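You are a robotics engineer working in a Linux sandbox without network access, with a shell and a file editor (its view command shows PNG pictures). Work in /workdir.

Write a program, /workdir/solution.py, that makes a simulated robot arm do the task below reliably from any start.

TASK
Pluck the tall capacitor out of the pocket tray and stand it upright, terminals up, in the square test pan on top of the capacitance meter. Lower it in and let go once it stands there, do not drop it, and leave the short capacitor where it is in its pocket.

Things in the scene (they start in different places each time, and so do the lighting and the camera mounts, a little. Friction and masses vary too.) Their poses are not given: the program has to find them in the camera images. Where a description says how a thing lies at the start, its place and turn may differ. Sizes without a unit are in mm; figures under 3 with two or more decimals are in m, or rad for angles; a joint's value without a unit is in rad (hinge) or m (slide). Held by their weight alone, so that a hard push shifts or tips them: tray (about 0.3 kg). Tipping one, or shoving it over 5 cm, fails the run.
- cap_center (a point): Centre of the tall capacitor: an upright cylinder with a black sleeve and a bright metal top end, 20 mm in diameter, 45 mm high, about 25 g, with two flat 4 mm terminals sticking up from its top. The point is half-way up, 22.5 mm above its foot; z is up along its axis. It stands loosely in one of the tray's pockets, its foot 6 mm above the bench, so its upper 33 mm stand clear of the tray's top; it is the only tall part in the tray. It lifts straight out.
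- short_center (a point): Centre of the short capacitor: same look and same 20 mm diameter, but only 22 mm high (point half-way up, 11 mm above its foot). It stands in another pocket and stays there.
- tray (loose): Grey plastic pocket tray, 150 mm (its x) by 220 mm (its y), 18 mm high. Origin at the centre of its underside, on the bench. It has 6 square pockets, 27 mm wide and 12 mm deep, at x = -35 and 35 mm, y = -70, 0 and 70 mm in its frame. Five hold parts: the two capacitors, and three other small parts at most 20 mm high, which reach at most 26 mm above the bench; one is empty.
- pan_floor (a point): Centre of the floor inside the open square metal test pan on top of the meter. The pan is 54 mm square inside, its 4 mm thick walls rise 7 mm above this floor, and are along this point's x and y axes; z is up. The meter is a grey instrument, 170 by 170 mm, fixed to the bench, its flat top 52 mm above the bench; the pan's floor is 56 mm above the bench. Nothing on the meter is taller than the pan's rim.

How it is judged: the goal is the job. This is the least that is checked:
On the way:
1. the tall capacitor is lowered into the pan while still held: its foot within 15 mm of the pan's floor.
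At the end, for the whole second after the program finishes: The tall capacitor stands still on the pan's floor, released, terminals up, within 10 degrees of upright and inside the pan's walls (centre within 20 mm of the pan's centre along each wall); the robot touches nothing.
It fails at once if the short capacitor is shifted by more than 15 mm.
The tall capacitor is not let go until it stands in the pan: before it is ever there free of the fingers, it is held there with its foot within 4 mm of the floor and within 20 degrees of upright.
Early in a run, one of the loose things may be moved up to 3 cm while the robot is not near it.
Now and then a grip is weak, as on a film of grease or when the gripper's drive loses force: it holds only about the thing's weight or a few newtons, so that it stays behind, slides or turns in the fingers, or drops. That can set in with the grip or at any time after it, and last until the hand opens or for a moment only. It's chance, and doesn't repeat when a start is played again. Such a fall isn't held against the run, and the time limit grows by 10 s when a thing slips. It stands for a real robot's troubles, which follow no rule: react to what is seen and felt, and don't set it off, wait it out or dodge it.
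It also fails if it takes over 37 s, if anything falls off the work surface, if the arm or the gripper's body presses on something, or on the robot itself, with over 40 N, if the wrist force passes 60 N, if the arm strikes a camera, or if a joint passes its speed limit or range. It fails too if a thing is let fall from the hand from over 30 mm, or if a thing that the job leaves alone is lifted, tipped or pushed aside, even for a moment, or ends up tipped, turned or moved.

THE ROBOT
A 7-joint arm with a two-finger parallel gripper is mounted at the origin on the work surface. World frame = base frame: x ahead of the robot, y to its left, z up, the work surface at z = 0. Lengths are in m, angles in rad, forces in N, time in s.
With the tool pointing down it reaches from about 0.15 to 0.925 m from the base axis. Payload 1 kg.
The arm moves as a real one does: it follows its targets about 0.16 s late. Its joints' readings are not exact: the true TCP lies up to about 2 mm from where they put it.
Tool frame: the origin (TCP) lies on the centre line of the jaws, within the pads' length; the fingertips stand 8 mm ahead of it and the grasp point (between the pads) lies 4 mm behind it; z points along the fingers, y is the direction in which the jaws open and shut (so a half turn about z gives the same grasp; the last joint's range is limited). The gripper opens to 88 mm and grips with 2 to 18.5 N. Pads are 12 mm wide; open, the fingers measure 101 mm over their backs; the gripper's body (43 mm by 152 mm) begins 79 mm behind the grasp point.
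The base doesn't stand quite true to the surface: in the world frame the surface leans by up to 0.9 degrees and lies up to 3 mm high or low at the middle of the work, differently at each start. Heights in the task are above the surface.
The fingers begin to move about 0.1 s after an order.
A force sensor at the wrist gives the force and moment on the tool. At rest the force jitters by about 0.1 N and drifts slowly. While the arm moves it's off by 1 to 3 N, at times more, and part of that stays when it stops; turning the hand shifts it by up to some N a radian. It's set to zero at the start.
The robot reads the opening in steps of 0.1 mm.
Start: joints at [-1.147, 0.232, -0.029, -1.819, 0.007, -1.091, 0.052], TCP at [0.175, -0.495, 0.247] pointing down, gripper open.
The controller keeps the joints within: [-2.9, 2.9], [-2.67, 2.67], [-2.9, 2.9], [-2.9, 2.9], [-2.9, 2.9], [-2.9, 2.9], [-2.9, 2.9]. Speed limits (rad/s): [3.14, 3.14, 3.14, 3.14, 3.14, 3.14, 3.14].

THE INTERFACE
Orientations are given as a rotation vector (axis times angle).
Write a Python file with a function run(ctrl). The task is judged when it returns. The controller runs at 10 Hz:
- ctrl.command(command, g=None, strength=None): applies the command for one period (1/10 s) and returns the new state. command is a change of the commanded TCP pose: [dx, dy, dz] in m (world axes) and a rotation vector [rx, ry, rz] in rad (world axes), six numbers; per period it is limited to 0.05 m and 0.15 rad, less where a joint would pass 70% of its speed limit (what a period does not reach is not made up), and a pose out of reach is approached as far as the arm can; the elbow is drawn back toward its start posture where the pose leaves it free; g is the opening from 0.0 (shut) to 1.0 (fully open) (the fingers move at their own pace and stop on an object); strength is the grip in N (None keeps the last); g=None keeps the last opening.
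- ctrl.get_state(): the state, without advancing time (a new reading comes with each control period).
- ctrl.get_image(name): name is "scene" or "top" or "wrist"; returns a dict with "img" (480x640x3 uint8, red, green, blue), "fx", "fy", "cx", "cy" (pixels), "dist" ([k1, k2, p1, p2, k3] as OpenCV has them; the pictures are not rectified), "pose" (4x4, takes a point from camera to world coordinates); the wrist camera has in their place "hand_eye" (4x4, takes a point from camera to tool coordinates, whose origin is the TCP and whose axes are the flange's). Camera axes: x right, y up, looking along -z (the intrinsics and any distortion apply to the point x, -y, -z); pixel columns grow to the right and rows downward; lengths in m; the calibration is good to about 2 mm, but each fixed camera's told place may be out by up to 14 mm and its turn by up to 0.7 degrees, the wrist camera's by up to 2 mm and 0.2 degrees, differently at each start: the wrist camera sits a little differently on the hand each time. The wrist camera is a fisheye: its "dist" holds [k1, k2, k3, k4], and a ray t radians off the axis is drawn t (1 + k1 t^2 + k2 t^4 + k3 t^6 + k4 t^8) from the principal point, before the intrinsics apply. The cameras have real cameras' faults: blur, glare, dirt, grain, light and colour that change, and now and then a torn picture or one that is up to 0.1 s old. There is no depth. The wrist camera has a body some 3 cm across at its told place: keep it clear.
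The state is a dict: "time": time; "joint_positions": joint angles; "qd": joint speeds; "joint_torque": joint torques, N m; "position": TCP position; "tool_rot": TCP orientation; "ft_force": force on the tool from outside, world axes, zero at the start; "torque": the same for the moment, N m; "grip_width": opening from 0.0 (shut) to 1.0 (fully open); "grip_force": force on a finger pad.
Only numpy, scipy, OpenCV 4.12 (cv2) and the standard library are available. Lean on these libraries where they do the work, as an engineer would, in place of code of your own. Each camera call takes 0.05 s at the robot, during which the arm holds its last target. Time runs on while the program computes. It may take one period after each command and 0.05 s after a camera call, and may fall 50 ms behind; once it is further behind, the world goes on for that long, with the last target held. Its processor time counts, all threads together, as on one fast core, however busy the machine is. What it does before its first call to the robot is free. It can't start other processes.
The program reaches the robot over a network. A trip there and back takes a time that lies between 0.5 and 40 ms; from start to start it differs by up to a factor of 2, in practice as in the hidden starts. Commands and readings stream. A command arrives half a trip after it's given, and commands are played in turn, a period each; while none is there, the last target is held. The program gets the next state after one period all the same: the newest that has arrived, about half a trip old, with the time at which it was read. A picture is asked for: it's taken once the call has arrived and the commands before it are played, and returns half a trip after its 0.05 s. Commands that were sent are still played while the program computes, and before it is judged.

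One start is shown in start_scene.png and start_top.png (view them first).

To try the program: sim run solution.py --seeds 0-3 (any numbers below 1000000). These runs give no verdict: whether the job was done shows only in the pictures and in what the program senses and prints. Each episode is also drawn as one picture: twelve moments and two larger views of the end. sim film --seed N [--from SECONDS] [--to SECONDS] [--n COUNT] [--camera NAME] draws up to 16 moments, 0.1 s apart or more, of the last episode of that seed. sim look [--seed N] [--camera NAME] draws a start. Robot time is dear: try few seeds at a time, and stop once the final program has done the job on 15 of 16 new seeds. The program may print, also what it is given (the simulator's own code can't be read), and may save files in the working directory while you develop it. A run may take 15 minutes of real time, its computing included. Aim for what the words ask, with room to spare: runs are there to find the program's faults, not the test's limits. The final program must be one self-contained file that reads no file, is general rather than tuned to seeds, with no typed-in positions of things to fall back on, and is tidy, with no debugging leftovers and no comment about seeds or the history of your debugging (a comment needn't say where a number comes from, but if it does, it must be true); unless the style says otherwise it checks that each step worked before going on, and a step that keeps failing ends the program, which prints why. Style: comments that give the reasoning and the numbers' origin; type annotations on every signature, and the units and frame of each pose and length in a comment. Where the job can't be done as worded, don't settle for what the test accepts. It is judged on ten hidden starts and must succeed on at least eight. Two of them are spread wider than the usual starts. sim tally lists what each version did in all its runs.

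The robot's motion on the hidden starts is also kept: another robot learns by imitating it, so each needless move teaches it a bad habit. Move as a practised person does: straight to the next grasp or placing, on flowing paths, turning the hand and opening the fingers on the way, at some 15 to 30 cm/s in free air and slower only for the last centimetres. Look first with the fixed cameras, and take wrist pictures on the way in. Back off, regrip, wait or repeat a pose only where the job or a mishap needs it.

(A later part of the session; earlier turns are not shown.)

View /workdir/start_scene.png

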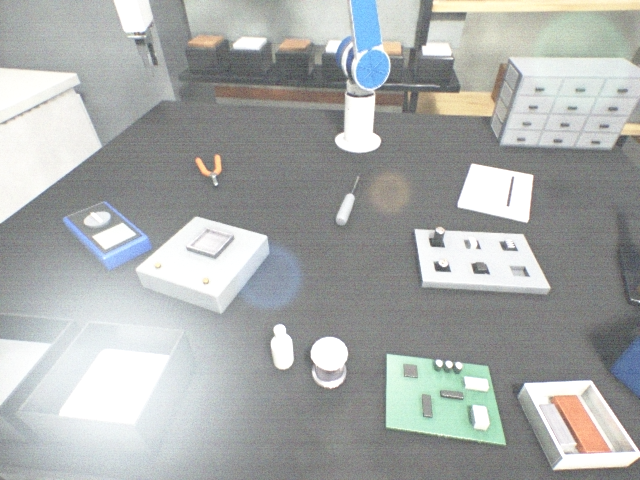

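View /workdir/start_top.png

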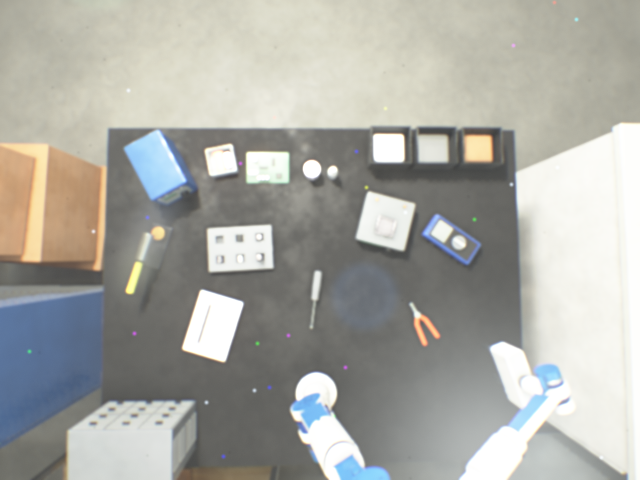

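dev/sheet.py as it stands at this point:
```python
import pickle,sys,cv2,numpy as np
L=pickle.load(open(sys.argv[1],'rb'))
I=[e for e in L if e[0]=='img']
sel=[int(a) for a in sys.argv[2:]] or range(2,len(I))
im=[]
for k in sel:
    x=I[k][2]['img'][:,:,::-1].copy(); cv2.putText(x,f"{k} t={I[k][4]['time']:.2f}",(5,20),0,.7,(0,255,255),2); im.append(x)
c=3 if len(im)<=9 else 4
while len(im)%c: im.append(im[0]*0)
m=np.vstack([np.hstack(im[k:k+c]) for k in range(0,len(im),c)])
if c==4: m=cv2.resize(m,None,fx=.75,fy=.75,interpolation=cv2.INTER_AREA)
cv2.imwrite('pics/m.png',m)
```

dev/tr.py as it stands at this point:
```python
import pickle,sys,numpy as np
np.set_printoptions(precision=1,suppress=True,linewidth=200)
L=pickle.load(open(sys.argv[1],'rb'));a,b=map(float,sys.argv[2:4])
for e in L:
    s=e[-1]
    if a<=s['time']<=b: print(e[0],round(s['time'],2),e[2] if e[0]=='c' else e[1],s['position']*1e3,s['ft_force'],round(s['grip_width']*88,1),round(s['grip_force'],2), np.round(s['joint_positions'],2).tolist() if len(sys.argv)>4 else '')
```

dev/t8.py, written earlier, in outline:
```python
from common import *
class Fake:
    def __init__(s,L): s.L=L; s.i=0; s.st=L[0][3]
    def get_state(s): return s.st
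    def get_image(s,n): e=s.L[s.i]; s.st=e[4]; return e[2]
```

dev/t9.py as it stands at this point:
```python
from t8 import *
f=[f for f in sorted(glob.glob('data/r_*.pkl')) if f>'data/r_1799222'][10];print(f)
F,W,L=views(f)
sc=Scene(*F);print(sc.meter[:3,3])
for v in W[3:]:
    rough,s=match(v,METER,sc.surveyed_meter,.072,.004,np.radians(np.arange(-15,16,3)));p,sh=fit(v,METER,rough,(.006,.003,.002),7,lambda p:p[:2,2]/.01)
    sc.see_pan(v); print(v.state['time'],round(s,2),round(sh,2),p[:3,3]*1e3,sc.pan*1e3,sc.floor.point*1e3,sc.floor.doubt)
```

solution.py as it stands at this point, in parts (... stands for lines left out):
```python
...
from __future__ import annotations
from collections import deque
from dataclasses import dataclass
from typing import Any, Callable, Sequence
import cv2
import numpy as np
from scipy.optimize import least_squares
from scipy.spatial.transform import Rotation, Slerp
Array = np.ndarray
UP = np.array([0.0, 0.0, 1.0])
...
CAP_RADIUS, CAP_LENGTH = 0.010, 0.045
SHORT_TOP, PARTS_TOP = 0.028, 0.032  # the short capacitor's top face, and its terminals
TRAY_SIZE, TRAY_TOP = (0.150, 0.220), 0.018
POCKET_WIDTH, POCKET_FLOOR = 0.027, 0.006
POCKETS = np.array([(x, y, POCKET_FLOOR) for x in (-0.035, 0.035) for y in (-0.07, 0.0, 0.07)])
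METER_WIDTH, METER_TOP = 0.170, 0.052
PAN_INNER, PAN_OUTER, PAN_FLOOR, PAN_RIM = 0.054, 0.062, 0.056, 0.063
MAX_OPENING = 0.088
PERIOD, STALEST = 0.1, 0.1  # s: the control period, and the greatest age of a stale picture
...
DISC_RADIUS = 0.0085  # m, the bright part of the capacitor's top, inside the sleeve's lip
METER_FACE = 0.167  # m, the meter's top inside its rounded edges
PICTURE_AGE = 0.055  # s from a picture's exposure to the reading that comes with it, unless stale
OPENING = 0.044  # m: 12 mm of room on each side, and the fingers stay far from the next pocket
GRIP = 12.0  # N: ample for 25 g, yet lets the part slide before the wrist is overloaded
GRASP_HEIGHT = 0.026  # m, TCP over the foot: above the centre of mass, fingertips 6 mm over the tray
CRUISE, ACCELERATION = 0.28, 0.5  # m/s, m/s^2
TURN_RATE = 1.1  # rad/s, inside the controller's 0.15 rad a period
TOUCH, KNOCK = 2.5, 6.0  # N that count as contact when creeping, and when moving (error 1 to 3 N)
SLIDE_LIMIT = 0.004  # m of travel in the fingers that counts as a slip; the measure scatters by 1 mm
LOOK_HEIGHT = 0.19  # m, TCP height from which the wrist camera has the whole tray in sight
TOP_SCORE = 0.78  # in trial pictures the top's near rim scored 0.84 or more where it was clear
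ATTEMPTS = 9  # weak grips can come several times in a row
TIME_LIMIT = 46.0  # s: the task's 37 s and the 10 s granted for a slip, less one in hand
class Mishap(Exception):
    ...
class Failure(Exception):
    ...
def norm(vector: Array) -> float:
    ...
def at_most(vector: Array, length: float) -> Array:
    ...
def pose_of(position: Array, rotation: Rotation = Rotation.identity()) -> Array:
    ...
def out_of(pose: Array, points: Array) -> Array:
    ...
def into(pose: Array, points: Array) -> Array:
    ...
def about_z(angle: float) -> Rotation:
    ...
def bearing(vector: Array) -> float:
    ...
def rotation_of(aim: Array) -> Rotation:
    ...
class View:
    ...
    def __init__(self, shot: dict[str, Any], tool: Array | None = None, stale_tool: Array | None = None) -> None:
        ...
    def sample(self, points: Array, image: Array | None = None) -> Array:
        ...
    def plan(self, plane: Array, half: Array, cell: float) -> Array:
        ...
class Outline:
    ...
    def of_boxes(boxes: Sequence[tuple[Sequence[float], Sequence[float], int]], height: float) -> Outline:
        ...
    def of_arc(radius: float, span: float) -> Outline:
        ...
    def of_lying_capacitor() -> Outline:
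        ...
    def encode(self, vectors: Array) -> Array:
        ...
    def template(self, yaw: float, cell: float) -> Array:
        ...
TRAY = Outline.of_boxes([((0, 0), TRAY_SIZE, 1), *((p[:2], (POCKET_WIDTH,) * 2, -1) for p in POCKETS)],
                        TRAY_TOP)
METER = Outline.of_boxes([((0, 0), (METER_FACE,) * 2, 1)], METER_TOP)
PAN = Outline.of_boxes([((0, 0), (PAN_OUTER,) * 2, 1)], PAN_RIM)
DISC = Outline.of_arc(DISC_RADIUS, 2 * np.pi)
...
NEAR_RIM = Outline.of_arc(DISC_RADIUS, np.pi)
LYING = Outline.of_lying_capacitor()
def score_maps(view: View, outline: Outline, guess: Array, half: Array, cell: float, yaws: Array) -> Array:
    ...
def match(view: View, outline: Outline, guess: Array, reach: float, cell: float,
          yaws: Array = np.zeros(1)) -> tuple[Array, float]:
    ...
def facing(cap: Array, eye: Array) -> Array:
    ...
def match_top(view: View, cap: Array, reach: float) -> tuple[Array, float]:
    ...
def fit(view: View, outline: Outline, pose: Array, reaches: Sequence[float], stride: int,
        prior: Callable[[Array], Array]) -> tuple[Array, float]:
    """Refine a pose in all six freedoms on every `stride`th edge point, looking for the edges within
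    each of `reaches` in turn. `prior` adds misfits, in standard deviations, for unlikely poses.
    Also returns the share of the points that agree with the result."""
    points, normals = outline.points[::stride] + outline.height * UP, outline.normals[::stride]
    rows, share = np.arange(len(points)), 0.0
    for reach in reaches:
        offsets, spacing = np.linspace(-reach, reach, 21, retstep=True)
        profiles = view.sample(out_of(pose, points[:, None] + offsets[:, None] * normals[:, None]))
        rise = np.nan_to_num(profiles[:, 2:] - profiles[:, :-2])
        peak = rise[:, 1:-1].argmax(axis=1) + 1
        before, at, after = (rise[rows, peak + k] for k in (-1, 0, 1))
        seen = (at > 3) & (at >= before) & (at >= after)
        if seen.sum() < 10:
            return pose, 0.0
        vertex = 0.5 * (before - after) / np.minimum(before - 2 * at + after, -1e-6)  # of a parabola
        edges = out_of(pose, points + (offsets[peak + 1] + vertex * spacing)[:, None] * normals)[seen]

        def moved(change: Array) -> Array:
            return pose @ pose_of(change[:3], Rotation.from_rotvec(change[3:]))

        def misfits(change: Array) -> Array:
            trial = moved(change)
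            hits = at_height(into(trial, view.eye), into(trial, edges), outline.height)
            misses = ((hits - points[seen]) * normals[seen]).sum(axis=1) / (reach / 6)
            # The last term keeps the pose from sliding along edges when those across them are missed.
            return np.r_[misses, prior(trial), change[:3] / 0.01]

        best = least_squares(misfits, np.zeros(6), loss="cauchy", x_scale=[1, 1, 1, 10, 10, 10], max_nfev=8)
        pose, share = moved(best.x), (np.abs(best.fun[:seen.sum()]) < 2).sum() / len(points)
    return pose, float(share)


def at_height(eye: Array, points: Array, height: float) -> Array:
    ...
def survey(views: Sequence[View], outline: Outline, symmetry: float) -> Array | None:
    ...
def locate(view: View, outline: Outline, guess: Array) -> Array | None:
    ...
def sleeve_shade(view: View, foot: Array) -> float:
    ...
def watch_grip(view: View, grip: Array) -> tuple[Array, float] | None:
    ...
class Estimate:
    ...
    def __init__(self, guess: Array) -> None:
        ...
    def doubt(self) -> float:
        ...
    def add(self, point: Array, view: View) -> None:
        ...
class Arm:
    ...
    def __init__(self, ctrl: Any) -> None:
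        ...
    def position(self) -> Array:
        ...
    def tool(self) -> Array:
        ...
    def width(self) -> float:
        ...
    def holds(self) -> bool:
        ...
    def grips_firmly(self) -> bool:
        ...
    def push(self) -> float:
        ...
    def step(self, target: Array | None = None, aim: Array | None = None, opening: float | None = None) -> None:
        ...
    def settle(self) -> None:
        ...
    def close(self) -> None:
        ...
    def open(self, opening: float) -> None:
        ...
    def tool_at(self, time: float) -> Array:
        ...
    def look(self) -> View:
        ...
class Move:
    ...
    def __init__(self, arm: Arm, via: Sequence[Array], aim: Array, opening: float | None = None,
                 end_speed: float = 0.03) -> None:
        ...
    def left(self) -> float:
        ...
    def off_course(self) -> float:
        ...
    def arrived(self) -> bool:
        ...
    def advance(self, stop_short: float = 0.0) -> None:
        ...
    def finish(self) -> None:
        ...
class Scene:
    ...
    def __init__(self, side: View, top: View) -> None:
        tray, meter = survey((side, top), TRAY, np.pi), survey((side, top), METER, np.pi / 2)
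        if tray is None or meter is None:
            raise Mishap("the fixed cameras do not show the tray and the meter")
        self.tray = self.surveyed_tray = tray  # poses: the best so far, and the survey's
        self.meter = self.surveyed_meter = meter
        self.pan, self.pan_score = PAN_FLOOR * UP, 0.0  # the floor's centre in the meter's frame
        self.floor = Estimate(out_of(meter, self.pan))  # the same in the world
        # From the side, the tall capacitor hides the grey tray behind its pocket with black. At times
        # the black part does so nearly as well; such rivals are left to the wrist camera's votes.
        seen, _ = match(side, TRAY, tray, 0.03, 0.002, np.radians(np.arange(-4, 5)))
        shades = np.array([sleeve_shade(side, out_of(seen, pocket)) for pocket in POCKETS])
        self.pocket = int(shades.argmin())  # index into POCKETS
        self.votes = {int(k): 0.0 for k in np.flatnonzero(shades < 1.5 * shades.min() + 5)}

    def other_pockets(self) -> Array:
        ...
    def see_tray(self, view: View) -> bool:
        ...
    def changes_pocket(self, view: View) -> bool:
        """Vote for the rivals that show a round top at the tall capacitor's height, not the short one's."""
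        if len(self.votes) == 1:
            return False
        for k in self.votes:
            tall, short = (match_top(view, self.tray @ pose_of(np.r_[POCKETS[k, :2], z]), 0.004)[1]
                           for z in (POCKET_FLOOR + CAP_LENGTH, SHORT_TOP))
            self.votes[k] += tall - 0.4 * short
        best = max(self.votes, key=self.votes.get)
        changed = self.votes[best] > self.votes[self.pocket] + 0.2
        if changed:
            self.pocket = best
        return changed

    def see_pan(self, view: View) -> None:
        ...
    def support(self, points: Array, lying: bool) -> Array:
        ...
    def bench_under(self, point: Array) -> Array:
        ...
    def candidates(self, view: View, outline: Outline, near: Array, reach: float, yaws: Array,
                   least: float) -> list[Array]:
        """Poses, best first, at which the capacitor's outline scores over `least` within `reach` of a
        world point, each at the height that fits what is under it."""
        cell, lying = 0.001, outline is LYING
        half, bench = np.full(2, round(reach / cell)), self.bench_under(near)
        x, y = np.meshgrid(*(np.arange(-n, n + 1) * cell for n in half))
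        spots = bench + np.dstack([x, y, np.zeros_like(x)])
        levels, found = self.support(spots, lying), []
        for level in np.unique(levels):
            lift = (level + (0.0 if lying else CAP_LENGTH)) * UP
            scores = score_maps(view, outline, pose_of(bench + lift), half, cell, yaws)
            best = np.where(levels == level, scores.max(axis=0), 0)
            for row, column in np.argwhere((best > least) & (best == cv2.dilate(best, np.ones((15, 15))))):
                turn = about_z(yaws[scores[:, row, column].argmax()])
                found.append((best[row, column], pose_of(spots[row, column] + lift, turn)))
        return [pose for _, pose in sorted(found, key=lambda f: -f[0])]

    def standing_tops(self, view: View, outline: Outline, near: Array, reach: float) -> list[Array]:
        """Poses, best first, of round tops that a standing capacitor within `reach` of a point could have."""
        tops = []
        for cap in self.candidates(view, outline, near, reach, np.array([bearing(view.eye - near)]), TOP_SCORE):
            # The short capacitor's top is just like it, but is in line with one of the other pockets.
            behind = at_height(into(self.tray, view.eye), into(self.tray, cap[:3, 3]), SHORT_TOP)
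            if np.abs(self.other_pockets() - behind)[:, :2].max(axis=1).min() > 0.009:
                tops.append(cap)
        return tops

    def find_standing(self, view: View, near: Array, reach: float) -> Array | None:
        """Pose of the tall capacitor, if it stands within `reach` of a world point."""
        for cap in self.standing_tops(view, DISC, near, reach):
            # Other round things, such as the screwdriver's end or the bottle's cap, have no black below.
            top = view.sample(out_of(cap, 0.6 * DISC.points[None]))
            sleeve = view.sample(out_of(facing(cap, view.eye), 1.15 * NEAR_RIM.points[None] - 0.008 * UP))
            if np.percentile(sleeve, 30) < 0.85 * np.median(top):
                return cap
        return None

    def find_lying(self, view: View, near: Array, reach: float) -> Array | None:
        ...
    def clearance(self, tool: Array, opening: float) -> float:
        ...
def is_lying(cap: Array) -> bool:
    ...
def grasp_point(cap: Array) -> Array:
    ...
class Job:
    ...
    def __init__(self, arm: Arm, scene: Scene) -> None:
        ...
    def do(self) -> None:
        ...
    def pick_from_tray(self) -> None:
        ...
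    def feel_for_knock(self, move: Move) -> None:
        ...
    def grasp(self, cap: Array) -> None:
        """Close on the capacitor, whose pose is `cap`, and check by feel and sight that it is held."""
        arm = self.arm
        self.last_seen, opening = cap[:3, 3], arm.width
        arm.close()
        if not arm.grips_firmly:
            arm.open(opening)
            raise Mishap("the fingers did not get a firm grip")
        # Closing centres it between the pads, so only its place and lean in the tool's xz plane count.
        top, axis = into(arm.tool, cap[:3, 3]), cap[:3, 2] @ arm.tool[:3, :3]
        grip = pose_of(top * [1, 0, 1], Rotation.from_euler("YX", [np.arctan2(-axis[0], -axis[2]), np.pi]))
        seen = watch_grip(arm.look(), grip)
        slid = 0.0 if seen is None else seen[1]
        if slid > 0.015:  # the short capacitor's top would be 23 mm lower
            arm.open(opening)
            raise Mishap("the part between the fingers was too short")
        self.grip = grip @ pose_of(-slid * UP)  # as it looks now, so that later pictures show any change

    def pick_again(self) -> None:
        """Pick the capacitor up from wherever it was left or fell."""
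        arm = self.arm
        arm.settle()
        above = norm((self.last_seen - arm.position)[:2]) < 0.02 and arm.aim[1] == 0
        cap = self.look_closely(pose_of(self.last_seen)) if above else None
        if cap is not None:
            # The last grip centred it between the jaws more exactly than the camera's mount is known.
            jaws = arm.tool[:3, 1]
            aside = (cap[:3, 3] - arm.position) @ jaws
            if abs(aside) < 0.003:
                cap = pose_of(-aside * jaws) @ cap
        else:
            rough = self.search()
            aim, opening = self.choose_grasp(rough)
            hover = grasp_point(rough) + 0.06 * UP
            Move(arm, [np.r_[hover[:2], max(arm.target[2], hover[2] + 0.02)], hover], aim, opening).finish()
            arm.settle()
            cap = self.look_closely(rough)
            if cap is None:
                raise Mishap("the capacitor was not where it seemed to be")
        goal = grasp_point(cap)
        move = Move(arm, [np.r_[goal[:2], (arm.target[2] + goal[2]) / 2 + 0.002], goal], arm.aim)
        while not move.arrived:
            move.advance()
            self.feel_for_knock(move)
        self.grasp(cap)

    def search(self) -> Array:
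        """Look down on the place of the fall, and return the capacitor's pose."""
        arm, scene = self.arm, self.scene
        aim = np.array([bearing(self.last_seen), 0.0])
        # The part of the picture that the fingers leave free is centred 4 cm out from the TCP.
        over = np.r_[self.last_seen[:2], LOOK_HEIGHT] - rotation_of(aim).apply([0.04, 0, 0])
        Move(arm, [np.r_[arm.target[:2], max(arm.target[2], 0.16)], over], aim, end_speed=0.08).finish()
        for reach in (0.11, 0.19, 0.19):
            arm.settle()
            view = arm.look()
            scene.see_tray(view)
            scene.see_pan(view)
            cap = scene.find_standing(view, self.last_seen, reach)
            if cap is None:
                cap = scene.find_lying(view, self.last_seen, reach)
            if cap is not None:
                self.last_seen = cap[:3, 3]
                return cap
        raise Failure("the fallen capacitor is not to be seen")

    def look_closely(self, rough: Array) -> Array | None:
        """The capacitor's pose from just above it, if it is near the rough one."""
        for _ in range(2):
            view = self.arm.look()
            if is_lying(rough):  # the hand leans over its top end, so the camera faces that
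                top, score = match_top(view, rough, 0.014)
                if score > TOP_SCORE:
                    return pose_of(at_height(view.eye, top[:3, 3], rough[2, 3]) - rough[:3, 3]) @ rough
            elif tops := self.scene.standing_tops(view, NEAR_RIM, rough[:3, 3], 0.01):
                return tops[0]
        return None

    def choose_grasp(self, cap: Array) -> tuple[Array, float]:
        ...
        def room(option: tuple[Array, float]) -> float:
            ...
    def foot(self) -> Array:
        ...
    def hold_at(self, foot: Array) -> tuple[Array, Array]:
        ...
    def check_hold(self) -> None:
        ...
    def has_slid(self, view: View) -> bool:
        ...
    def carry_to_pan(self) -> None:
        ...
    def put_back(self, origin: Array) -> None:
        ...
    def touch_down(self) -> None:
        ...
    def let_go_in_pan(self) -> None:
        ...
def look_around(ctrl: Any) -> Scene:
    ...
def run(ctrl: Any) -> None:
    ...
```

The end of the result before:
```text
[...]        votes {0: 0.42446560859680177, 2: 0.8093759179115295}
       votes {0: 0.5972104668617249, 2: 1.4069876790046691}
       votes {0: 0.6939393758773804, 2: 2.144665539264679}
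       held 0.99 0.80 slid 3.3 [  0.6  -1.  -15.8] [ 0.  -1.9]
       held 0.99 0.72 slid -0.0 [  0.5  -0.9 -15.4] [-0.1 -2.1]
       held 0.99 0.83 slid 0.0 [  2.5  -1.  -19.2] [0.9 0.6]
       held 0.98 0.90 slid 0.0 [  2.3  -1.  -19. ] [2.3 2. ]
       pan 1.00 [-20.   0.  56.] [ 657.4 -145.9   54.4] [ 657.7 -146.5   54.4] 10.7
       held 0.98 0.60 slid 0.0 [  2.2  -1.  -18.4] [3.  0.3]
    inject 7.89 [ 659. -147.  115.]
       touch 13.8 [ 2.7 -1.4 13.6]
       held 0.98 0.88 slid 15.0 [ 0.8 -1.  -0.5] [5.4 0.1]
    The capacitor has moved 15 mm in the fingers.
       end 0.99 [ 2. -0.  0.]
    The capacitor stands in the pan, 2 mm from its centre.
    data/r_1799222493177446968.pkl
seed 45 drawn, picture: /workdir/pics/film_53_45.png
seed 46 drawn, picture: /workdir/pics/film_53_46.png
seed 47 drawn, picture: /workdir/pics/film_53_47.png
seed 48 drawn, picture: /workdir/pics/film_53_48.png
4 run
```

```bash
cd /workdir; grep -A12 "^seed 44: " dev/out2.txt | cut -c1-160; python3 dev/sheet.py data/r_1799222468161017238.pkl 0 3 4 5 6 7 8 9 10; python3 dev/tr.py data/r_1799222468161017238.pkl 5.3 7.2
```

View /workdir/pics/m.png

```text
seed 44: stopped at 37.00 s: out of time (37.0 s, 1.02 s of it while the program computed)
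  peaks (forces smoothed over 0.04 s; joint_speed as a share of its limit): {'wrist_N': 0.82, 'joint_speed': 0.16}
  printed:
       survey 0.85
       survey 0.98
       shades [202. 213. 231. 248. 249. 254.]
       locate 0.73 0.58 [565.1 127.9  -2.4] [-1.6  0.8]
       votes {0: 0.42070456743240353, 1: 0.43349151611328124, 2: 0.7007805347442626, 3: 0.29100466966629024, 4: 0.5344200372695922, 5: -0.18371007889509203}
    3.20 disc 0.99 [509.2 181.3  46.3] [509.1 180.8  46.4] 14.2 survey off [-10.   8.] 0
       locate 0.87 0.69 [564.1 124.7  -2.3] [-0.9  0.9]
       votes {0: 0.700082790851593, 1: 0.5943894922733306, 2: 1.2994429111480712, 3: 0.7828031778335571, 4: 1.1299946308135986, 5: -0.15630979388952257}
    3.46 disc 0.99 [508.7 179.3  47. ] [509.  180.3  46.5] 7.5 survey off [-11.   5.] 0
       locate 0.84 0.62 [564.3 124.   -3.9] [0.3 1. ]
c 5.33 0.0 [508.9 179.1  28.1] [-0.3 -0.  -0.2] 19.6 11.99 
c 5.43 0.0 [508.4 179.   30. ] [-0.5 -0.  -1. ] 19.6 11.99 
c 5.53 0.0 [508.4 178.9  37.6] [-0.6 -0.9 -0.6] 19.6 11.99 
img 5.59 wrist [508.8 179.   44.5] [-0.5 -0.3  0.1] 19.6 11.99 
c 5.69 0.0 [509.6 179.3  55.6] [-1.1 -0.1 -0.2] 19.6 11.99 
c 5.79 0.0 [508.9 178.8  69.4] [-0.5 -0.1  0.7] 19.6 11.99 
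c 5.89 0.238 [509.1 176.4  89.6] [ 0.8  1.4 -1.6] 19.6 11.99 
c 5.99 0.238 [509.9 164.1 109.6] [ 0.7  2.8 -0.4] 20.8 0.0 
c 6.09 0.0 [510.9 142.  123.9] [-0.8 -0.1  1.7] 20.9 0.0 
c 6.19 0.0 [511.4 114.9 131.6] [-1.   0.7  0.3] 10.8 0.0 
c 6.29 0.5 [510.4  87.7 134.6] [-1.1 -3.5  1.3] 1.3 0.0 
c 6.39 0.5 [509.6  74.7 135.9] [-0.7 -0.8  0.3] 11.3 0.0 
c 6.49 0.5 [509.3  72.2 136.4] [-0.8 -0.6  0.1] 29.0 0.0 
c 6.59 0.5 [509.   71.3 136.4] [-0.5  0.  -0.1] 41.9 0.0 
c 6.69 0.5 [508.6  71.2 136.4] [-0.5 -0.3 -0.2] 43.7 0.0 
c 6.79 0.5 [508.2  71.3 136.6] [-0.6 -0.3 -0.4] 43.9 0.0 
c 6.89 0.5 [508.2  71.4 139.6] [-0.8 -0.1  0.8] 44.0 0.0 
c 6.99 0.5 [508.2  72.  147.1] [-0.4 -0.3  0.2] 44.0 0.0 
c 7.09 0.5 [505.   75.6 157.8] [-0.2  0.8  0.2] 44.0 0.0 
c 7.19 0.5 [499.3  81.8 169.2] [-1.1  0.  -0.1] 44.0 0.0
```

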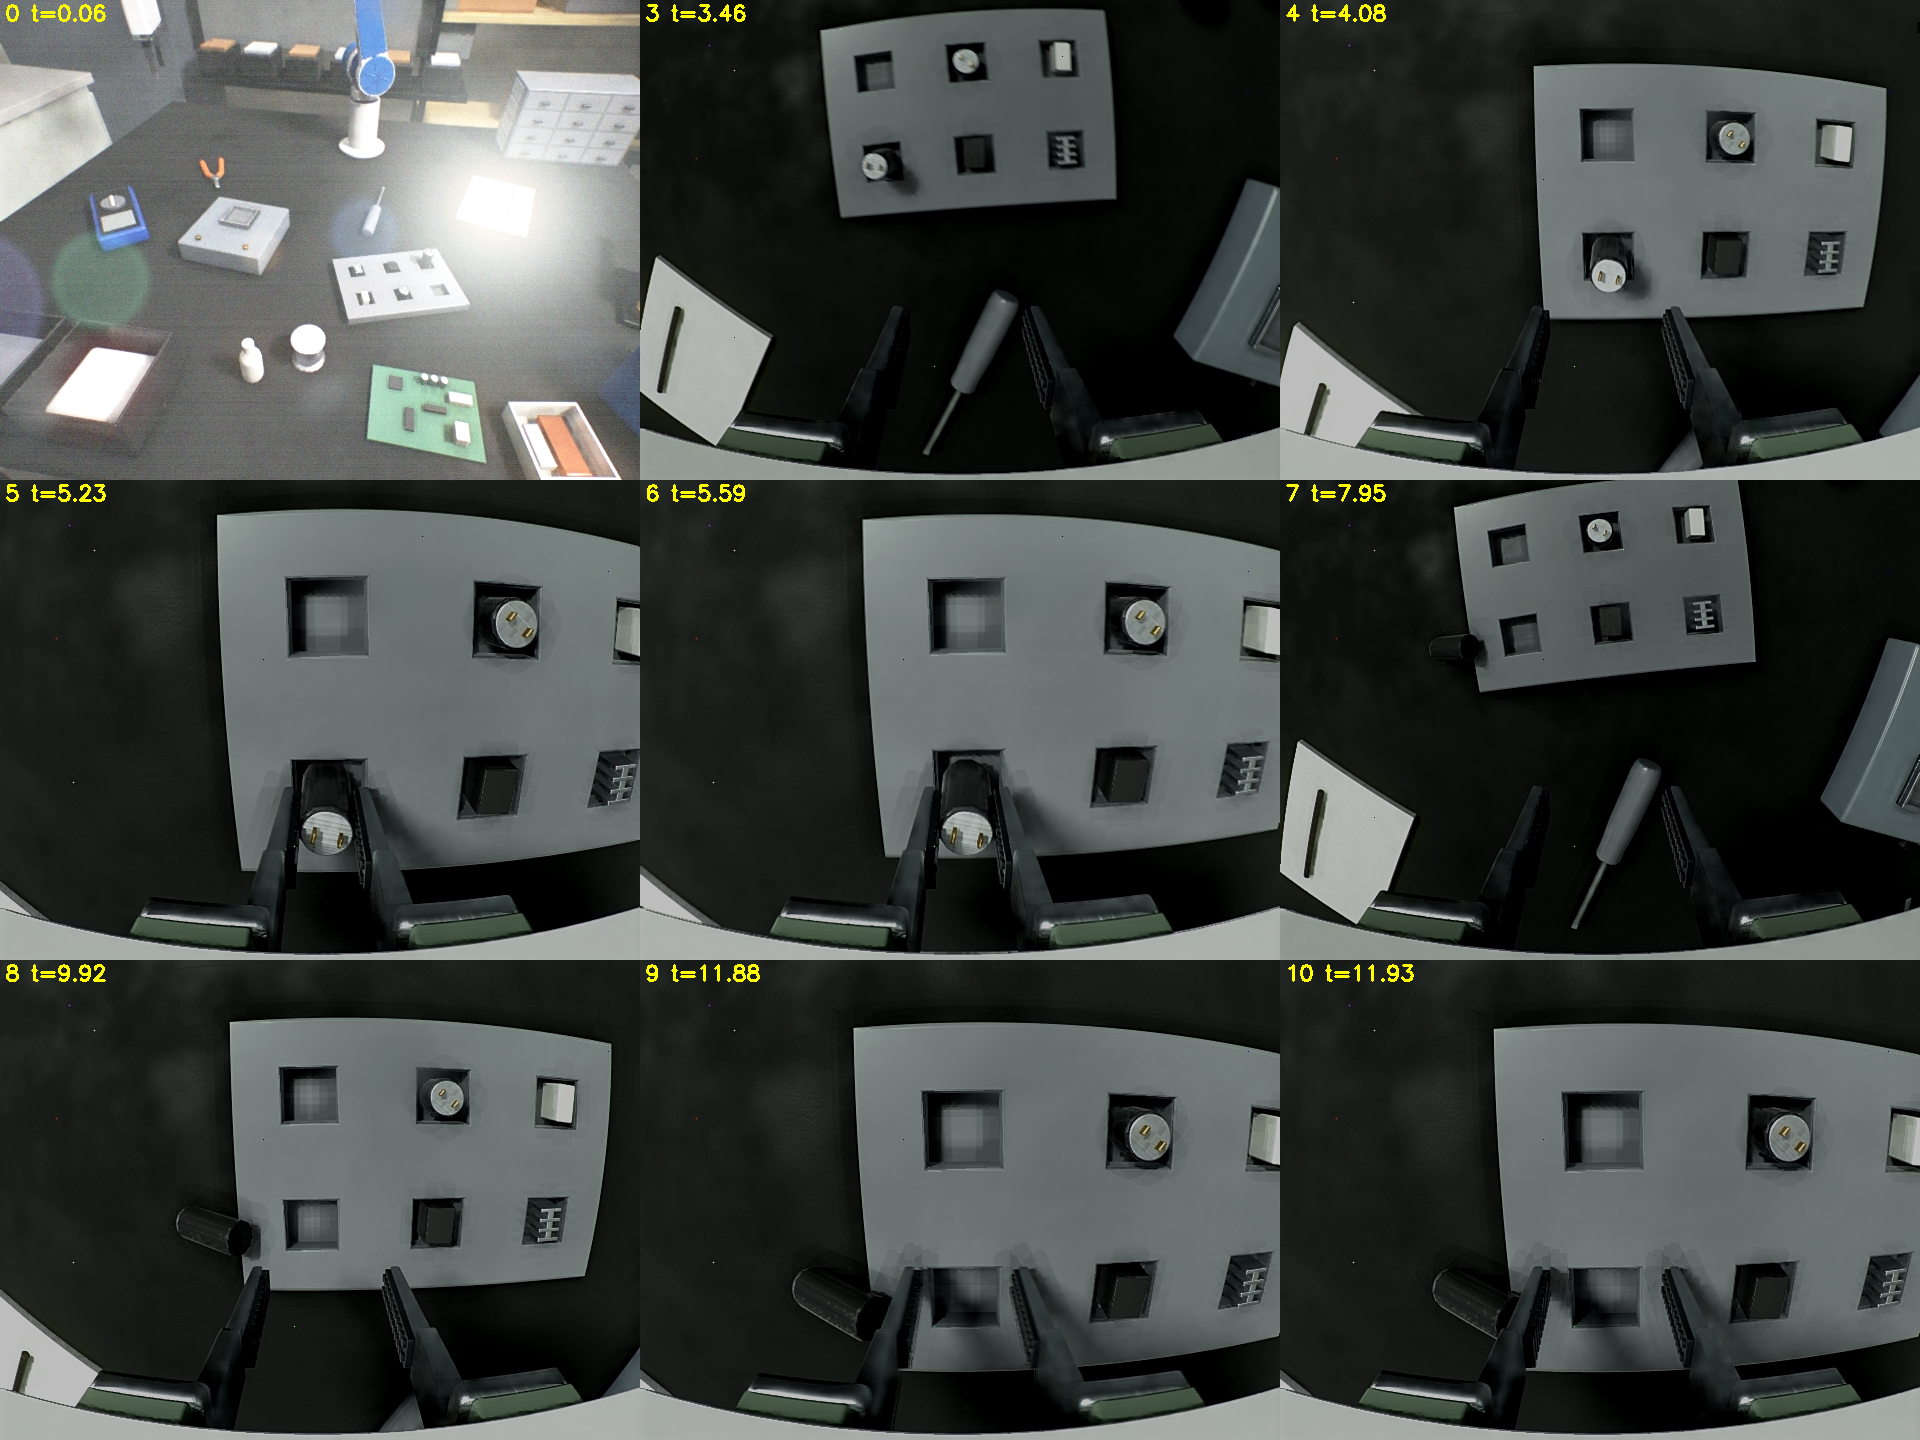

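```bash
cd /workdir; python3 - <<'E'
exec(open('dev/ed.py').read())
rep('''        # From the side, the tall capacitor hides the grey tray behind its pocket with black. At times
        # the black part does so nearly as well; such rivals are left to the wrist camera's votes.
''','''        # From the side, the tall capacitor hides the grey tray behind its pocket with black. The black
        # part or glare can mislead, so this is only a head start, worth one wrist picture's vote.
''')
rep('''        self.votes = {int(k): 0.0 for k in np.flatnonzero(shades < 1.5 * shades.min() + 5)}
''','''        self.votes = -0.7 * np.clip((shades - shades.min()) / (0.6 * shades.min() + 5), 0, 1)
        self.false_leads: list[Array] = []  # world points at which the capacitor was sought in vain
''')
rep('''        shades = np.array([sleeve_shade(side, out_of(seen, pocket)) for pocket in POCKETS])
''','''        shades = np.nan_to_num([sleeve_shade(side, out_of(seen, pocket)) for pocket in POCKETS], nan=255)
''')
between('''        """Vote for the rivals''',"        if changed:",'''        """Vote for the pockets with a round top at the tall capacitor's height, not the short one's."""
        for k, pocket in enumerate(POCKETS):
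            tall, short = (match_top(view, self.tray @ pose_of(np.r_[pocket[:2], z]), 0.004)[1]
                           for z in (POCKET_FLOOR + CAP_LENGTH, SHORT_TOP))
            self.votes[k] += tall - 0.4 * short
        print("   votes", self.votes.round(2))  #DBG
        best = int(self.votes.argmax())
        changed = self.votes[best] > self.votes[self.pocket] + 0.2
''')
rep('''        return [pose for _, pose in sorted(found, key=lambda f: -f[0])]''','''        return [pose for _, pose in sorted(found, key=lambda f: -f[0])
                if all(norm((pose[:3, 3] - lead)[:2]) > 0.012 for lead in self.false_leads)]''')
rep('''    def standing_tops(self, view: View, outline: Outline, near: Array, reach: float) -> list[Array]:''','''    def standing_tops(self, view: View, outline: Outline, near: Array, reach: float, least: float) -> list[Array]:''')
rep("np.array([bearing(view.eye - near)]), TOP_SCORE):","np.array([bearing(view.eye - near)]), least):")
rep("self.standing_tops(view, DISC, near, reach):","self.standing_tops(view, DISC, near, reach, 0.86):  # an empty pocket has scored 0.83")
rep("standing_tops(view, NEAR_RIM, rough[:3, 3], 0.01)","standing_tops(view, NEAR_RIM, rough[:3, 3], 0.01, TOP_SCORE)")
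rep('''            if cap is None:
                raise Mishap("the capacitor was not where it seemed to be")''','''            if cap is None:
                self.scene.false_leads.append(rough[:3, 3])
                raise Mishap("the capacitor was not where it seemed to be")''')
rep('''        if not arm.grips_firmly:
            arm.open(opening)
''','''        if not arm.grips_firmly:
            if arm.width < 0.003:
                self.scene.false_leads.append(cap[:3, 3])
            arm.open(opening)
''')
save()
E
cat > dev/t11.py <<'E'
from t8 import *
import time
out=[]
for f in sorted(glob.glob('data/r_*.pkl')):
    F,W,L=views(f); sc=Scene(*F); k=sc.pocket; prior=sc.votes.copy(); m=[];ch=False
    for v in W[:5]:
        if v.state['grip_width']<.45: break
        t=time.process_time()
        if sc.see_tray(v):
            ch|=sc.changes_pocket(v); raw=sc.votes-prior; m.append(raw[k]-np.delete(raw,k).max())
        t=time.process_time()-t
    out.append((m[-1],f[-10:],ch,np.round(m,2),round(t,3)))
for o in sorted(out)[:12]: print(o)
print(len(out),sum(o[2] for o in out))
E
python3 dev/t11.py
```

```text
(np.float64(0.39950565099716173), '596534.pkl', np.False_, array([0.25, 0.24, 0.4 ]), 0.05)
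(np.float64(0.5181770324707033), '229045.pkl', np.False_, array([0.08, 0.23, 0.52]), 0.067)
(np.float64(0.5320943415164947), '796549.pkl', np.False_, array([0.08, 0.21, 0.53]), 0.072)
(np.float64(0.5603676199913024), '447219.pkl', np.False_, array([0.17, 0.32, 0.56]), 0.075)
(np.float64(0.6247497558593749), '091884.pkl', np.False_, array([0.06, 0.06, 0.62]), 0.064)
(np.float64(0.6843491196632385), '829143.pkl', np.False_, array([0.06, 0.22, 0.68]), 0.077)
(np.float64(0.6891316413879391), '579046.pkl', np.False_, array([0.07, 0.29, 0.44, 0.69]), 0.07)
(np.float64(0.7205608367919921), '080118.pkl', np.False_, array([0.  , 0.72]), 0.049)
(np.float64(0.7782580077648162), '212376.pkl', np.False_, array([0.01, 0.01, 0.78]), 0.07)
(np.float64(0.7886413812637332), '629652.pkl', np.False_, array([0.16, 0.42, 0.79]), 0.063)
(np.float64(0.7995382905006405), '135163.pkl', np.False_, array([0.35, 0.5 , 0.8 ]), 0.05)
(np.float64(0.8033657789230348), '441333.pkl', np.False_, array([0.16, 0.44, 0.8 ]), 0.067)
47 0
```

```bash
cd /workdir; cat > dev/t12.py <<'E'
from t8 import *
import cProfile,pstats,time,scipy
cv2.setNumThreads(1);print(scipy.__version__)
F,W,L=views('data/r_1799222121559693389.pkl'); t=time.process_time();sc=Scene(*F);print('scene',time.process_time()-t)
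def a():
    for _ in range(10):
        for v in W[:3]: sc.see_tray(v); sc.changes_pocket(v)
t=time.process_time();a();print((time.process_time()-t)/30)
g=pose_of(np.array([0,0,-.019]),Rotation.from_euler('x',np.pi))
t=time.process_time()
for _ in range(10):
    for v in W[5:8]: watch_grip(v,g); sc.see_pan(v)
print((time.process_time()-t)/30)
cProfile.run('a()','/tmp/p');pstats.Stats('/tmp/p').sort_stats('cumtime').print_stats(22)
E
python3 dev/t12.py | cut -c1-150
```

```text
1.16.1
scene 0.6666530150000001
0.05424581986666666
0.06273373343333334
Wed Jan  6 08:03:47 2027    /tmp/p

         575074 function calls (574414 primitive calls) in 2.363 seconds

   Ordered by: cumulative time
   List reduced from 232 to 22 due to restriction <22>

   ncalls  tottime  percall  cumtime  percall filename:lineno(function)
        1    0.000    0.000    2.363    2.363 {built-in method builtins.exec}
        1    0.000    0.000    2.363    2.363 <string>:1(<module>)
        1    0.000    0.000    2.363    2.363 /workdir/dev/t12.py:5(a)
       30    0.000    0.000    1.806    0.060 /workdir/solution.py:543(see_tray)
       30    0.002    0.000    1.806    0.060 /workdir/solution.py:301(locate)
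      390    0.021    0.000    1.197    0.003 /workdir/solution.py:226(match)
       30    0.025    0.001    1.140    0.038 /workdir/solution.py:246(fit)
      390    0.028    0.000    1.136    0.003 /workdir/solution.py:213(score_maps)
      690    0.753    0.001    0.753    0.001 {matchTemplate}
       30    0.002    0.000    0.556    0.019 /workdir/solution.py:549(changes_pocket)
      540    0.003    0.000    0.554    0.001 /workdir/solution.py:552(<genexpr>)
      360    0.002    0.000    0.541    0.002 /workdir/solution.py:241(match_top)
```

```bash
cd /workdir; python3 - <<'E'
exec(open('dev/ed.py').read())
rep("max_nfev=8","max_nfev=6")
rep('''            arm.open(opening)
            raise Mishap("the part between the fingers was too short")''','''            arm.open(opening)
            self.scene.votes[self.scene.pocket], self.last_seen = -np.inf, None
            raise Mishap("the part between the fingers was too short")''')
save()
E
cat > dev/wrong_tail.py <<'E'

_init=Scene.__init__
def _wrong(s,a,b):
    _init(s,a,b); k=s.pocket; j=int(np.argsort(-s.votes)[1]); j=(k+1)%6 if j==k else j
    s.votes[:]=-.7; s.votes[j]=0; s.votes[k]=-.1; s.pocket=j; print('true',k,'forced',j)
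Scene.__init__=_wrong
E
cat dev/master.py dev/rec_tail.py dev/wrong_tail.py > dev/run.py; sim run dev/run.py --seeds 49-50 | grep -v -e locate -e "  survey" -e "printed" -e " pan 0" -e held | cut -c1-150
cat > dev/plot.py <<'E'
import pickle,sys,cv2,numpy as np
im=np.full((300*len(sys.argv[1:]),1500,3),255,np.uint8)
for n,f in enumerate(sys.argv[1:]):
    L=pickle.load(open(f,'rb'));t=np.array([e[-1]['time'] for e in L]);p=np.array([e[-1]['position'] for e in L]);w=np.array([e[-1]['grip_width'] for e in L])
    v=np.linalg.norm(np.diff(p,axis=0),axis=1)/np.diff(t);o=300*n+290
    for y in(0,.1,.2,.3): cv2.line(im,(0,int(o-y*800)),(1500,int(o-y*800)),(220,220,220))
    for x in range(13): cv2.line(im,(x*120,o),(x*120,o-280),(220,220,220))
    for tt,y,c in(((t[1:]+t[:-1])/2,v,(0,0,255)),(t,p[:,2],(255,0,0)),(t,w*.088,(0,150,0))): cv2.polylines(im,[np.c_[tt*120,o-y*800].astype(np.int32)],False,c,2)
cv2.imwrite('pics/m.png',im)
E
python3 dev/plot.py $(ls -t data/r_* | head -2) data/r_1799222072547667115.pkl data/r_1799222075352887210.pkl
```

View /workdir/pics/m.png

```text
seed 49: ran (10.83 s, 0.38 s of it while the program computed)
  peaks (forces smoothed over 0.04 s; joint_speed as a share of its limit): {'wrist_N': 9.42, 'joint_speed': 0.15}
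       shades [ 77. 129. 180. 207. 249. 252.]
    true 1 forced 0
       votes [ 0.17  0.85 -0.89 -0.52 -0.51 -0.23]
    At 2.6 s the capacitor turned out to be in another pocket.
       votes [ 0.66  1.74 -1.07 -0.32 -0.79  0.28]
    2.90 disc 0.99 [483.3 107.5  54.1] [483.3 107.4  54.1] 11.3 survey off [-1. -2.] -1
       votes [ 0.96  2.44 -1.34  0.04 -0.46  0.69]
    3.25 disc 0.99 [485.  125.6  51.1] [484.1 114.3  53.2] 8.4 survey off [ 0. 17.] 1
       votes [ 0.86  3.2  -1.53  0.31 -0.03  0.94]
    3.81 disc 0.99 [483.7 108.4  54.3] [483.7 108.6  53.8] 1.2 survey off [-1. -2.] -1
       pan 1.00 [-20.  -1.  56.] [ 493.5 -194.    55.2] [ 496.5 -184.7   57.4] 9.6
       touch 9.0 [ 1.  -1.1 -3.4]
       end 0.98 [ 1.  -1.5  0. ]
    The capacitor stands in the pan, 2 mm from its centre.
    data/r_1799222671278265912.pkl
seed 50: ran (11.35 s, 0.37 s of it while the program computed)
  peaks (forces smoothed over 0.04 s; joint_speed as a share of its limit): {'wrist_N': 11.02, 'joint_speed': 0.16}
       shades [ 21.  86.  97. 113. 119. 208.]
    true 3 forced 0
       votes [ 0.29 -0.34 -0.49  0.74 -0.79 -0.4 ]
    At 2.8 s the capacitor turned out to be in another pocket.
       votes [ 0.84 -0.36 -0.17  1.34 -0.82 -0.03]
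    3.20 disc 0.99 [555.5 135.6  53.2] [555.5 135.6  53.2] 13.2 survey off [9. 6.] -2
       votes [ 0.97 -0.45  0.2   1.93 -0.84  0.45]
    3.46 disc 0.99 [554.7 134.8  53.1] [555.  135.1  53.2] 8.2 survey off [7. 6.] -2
       votes [ 1.06 -0.07  0.26  2.75 -0.9   0.83]
    4.03 disc 0.99 [554.7 135.6  48.6] [554.5 135.2  53.1] 1.2 survey off [7. 6.] -2
       touch 10.8 [ 1.2 -1.1 -2.4]
       end 0.99 [ 1.5 -2.  -0. ]
    The capacitor stands in the pan, 3 mm from its centre.
    data/r_1799222673964342951.pkl
seed 49 drawn, picture: /workdir/pics/film_55_49.png
seed 50 drawn, picture: /workdir/pics/film_55_50.png
2 run
```

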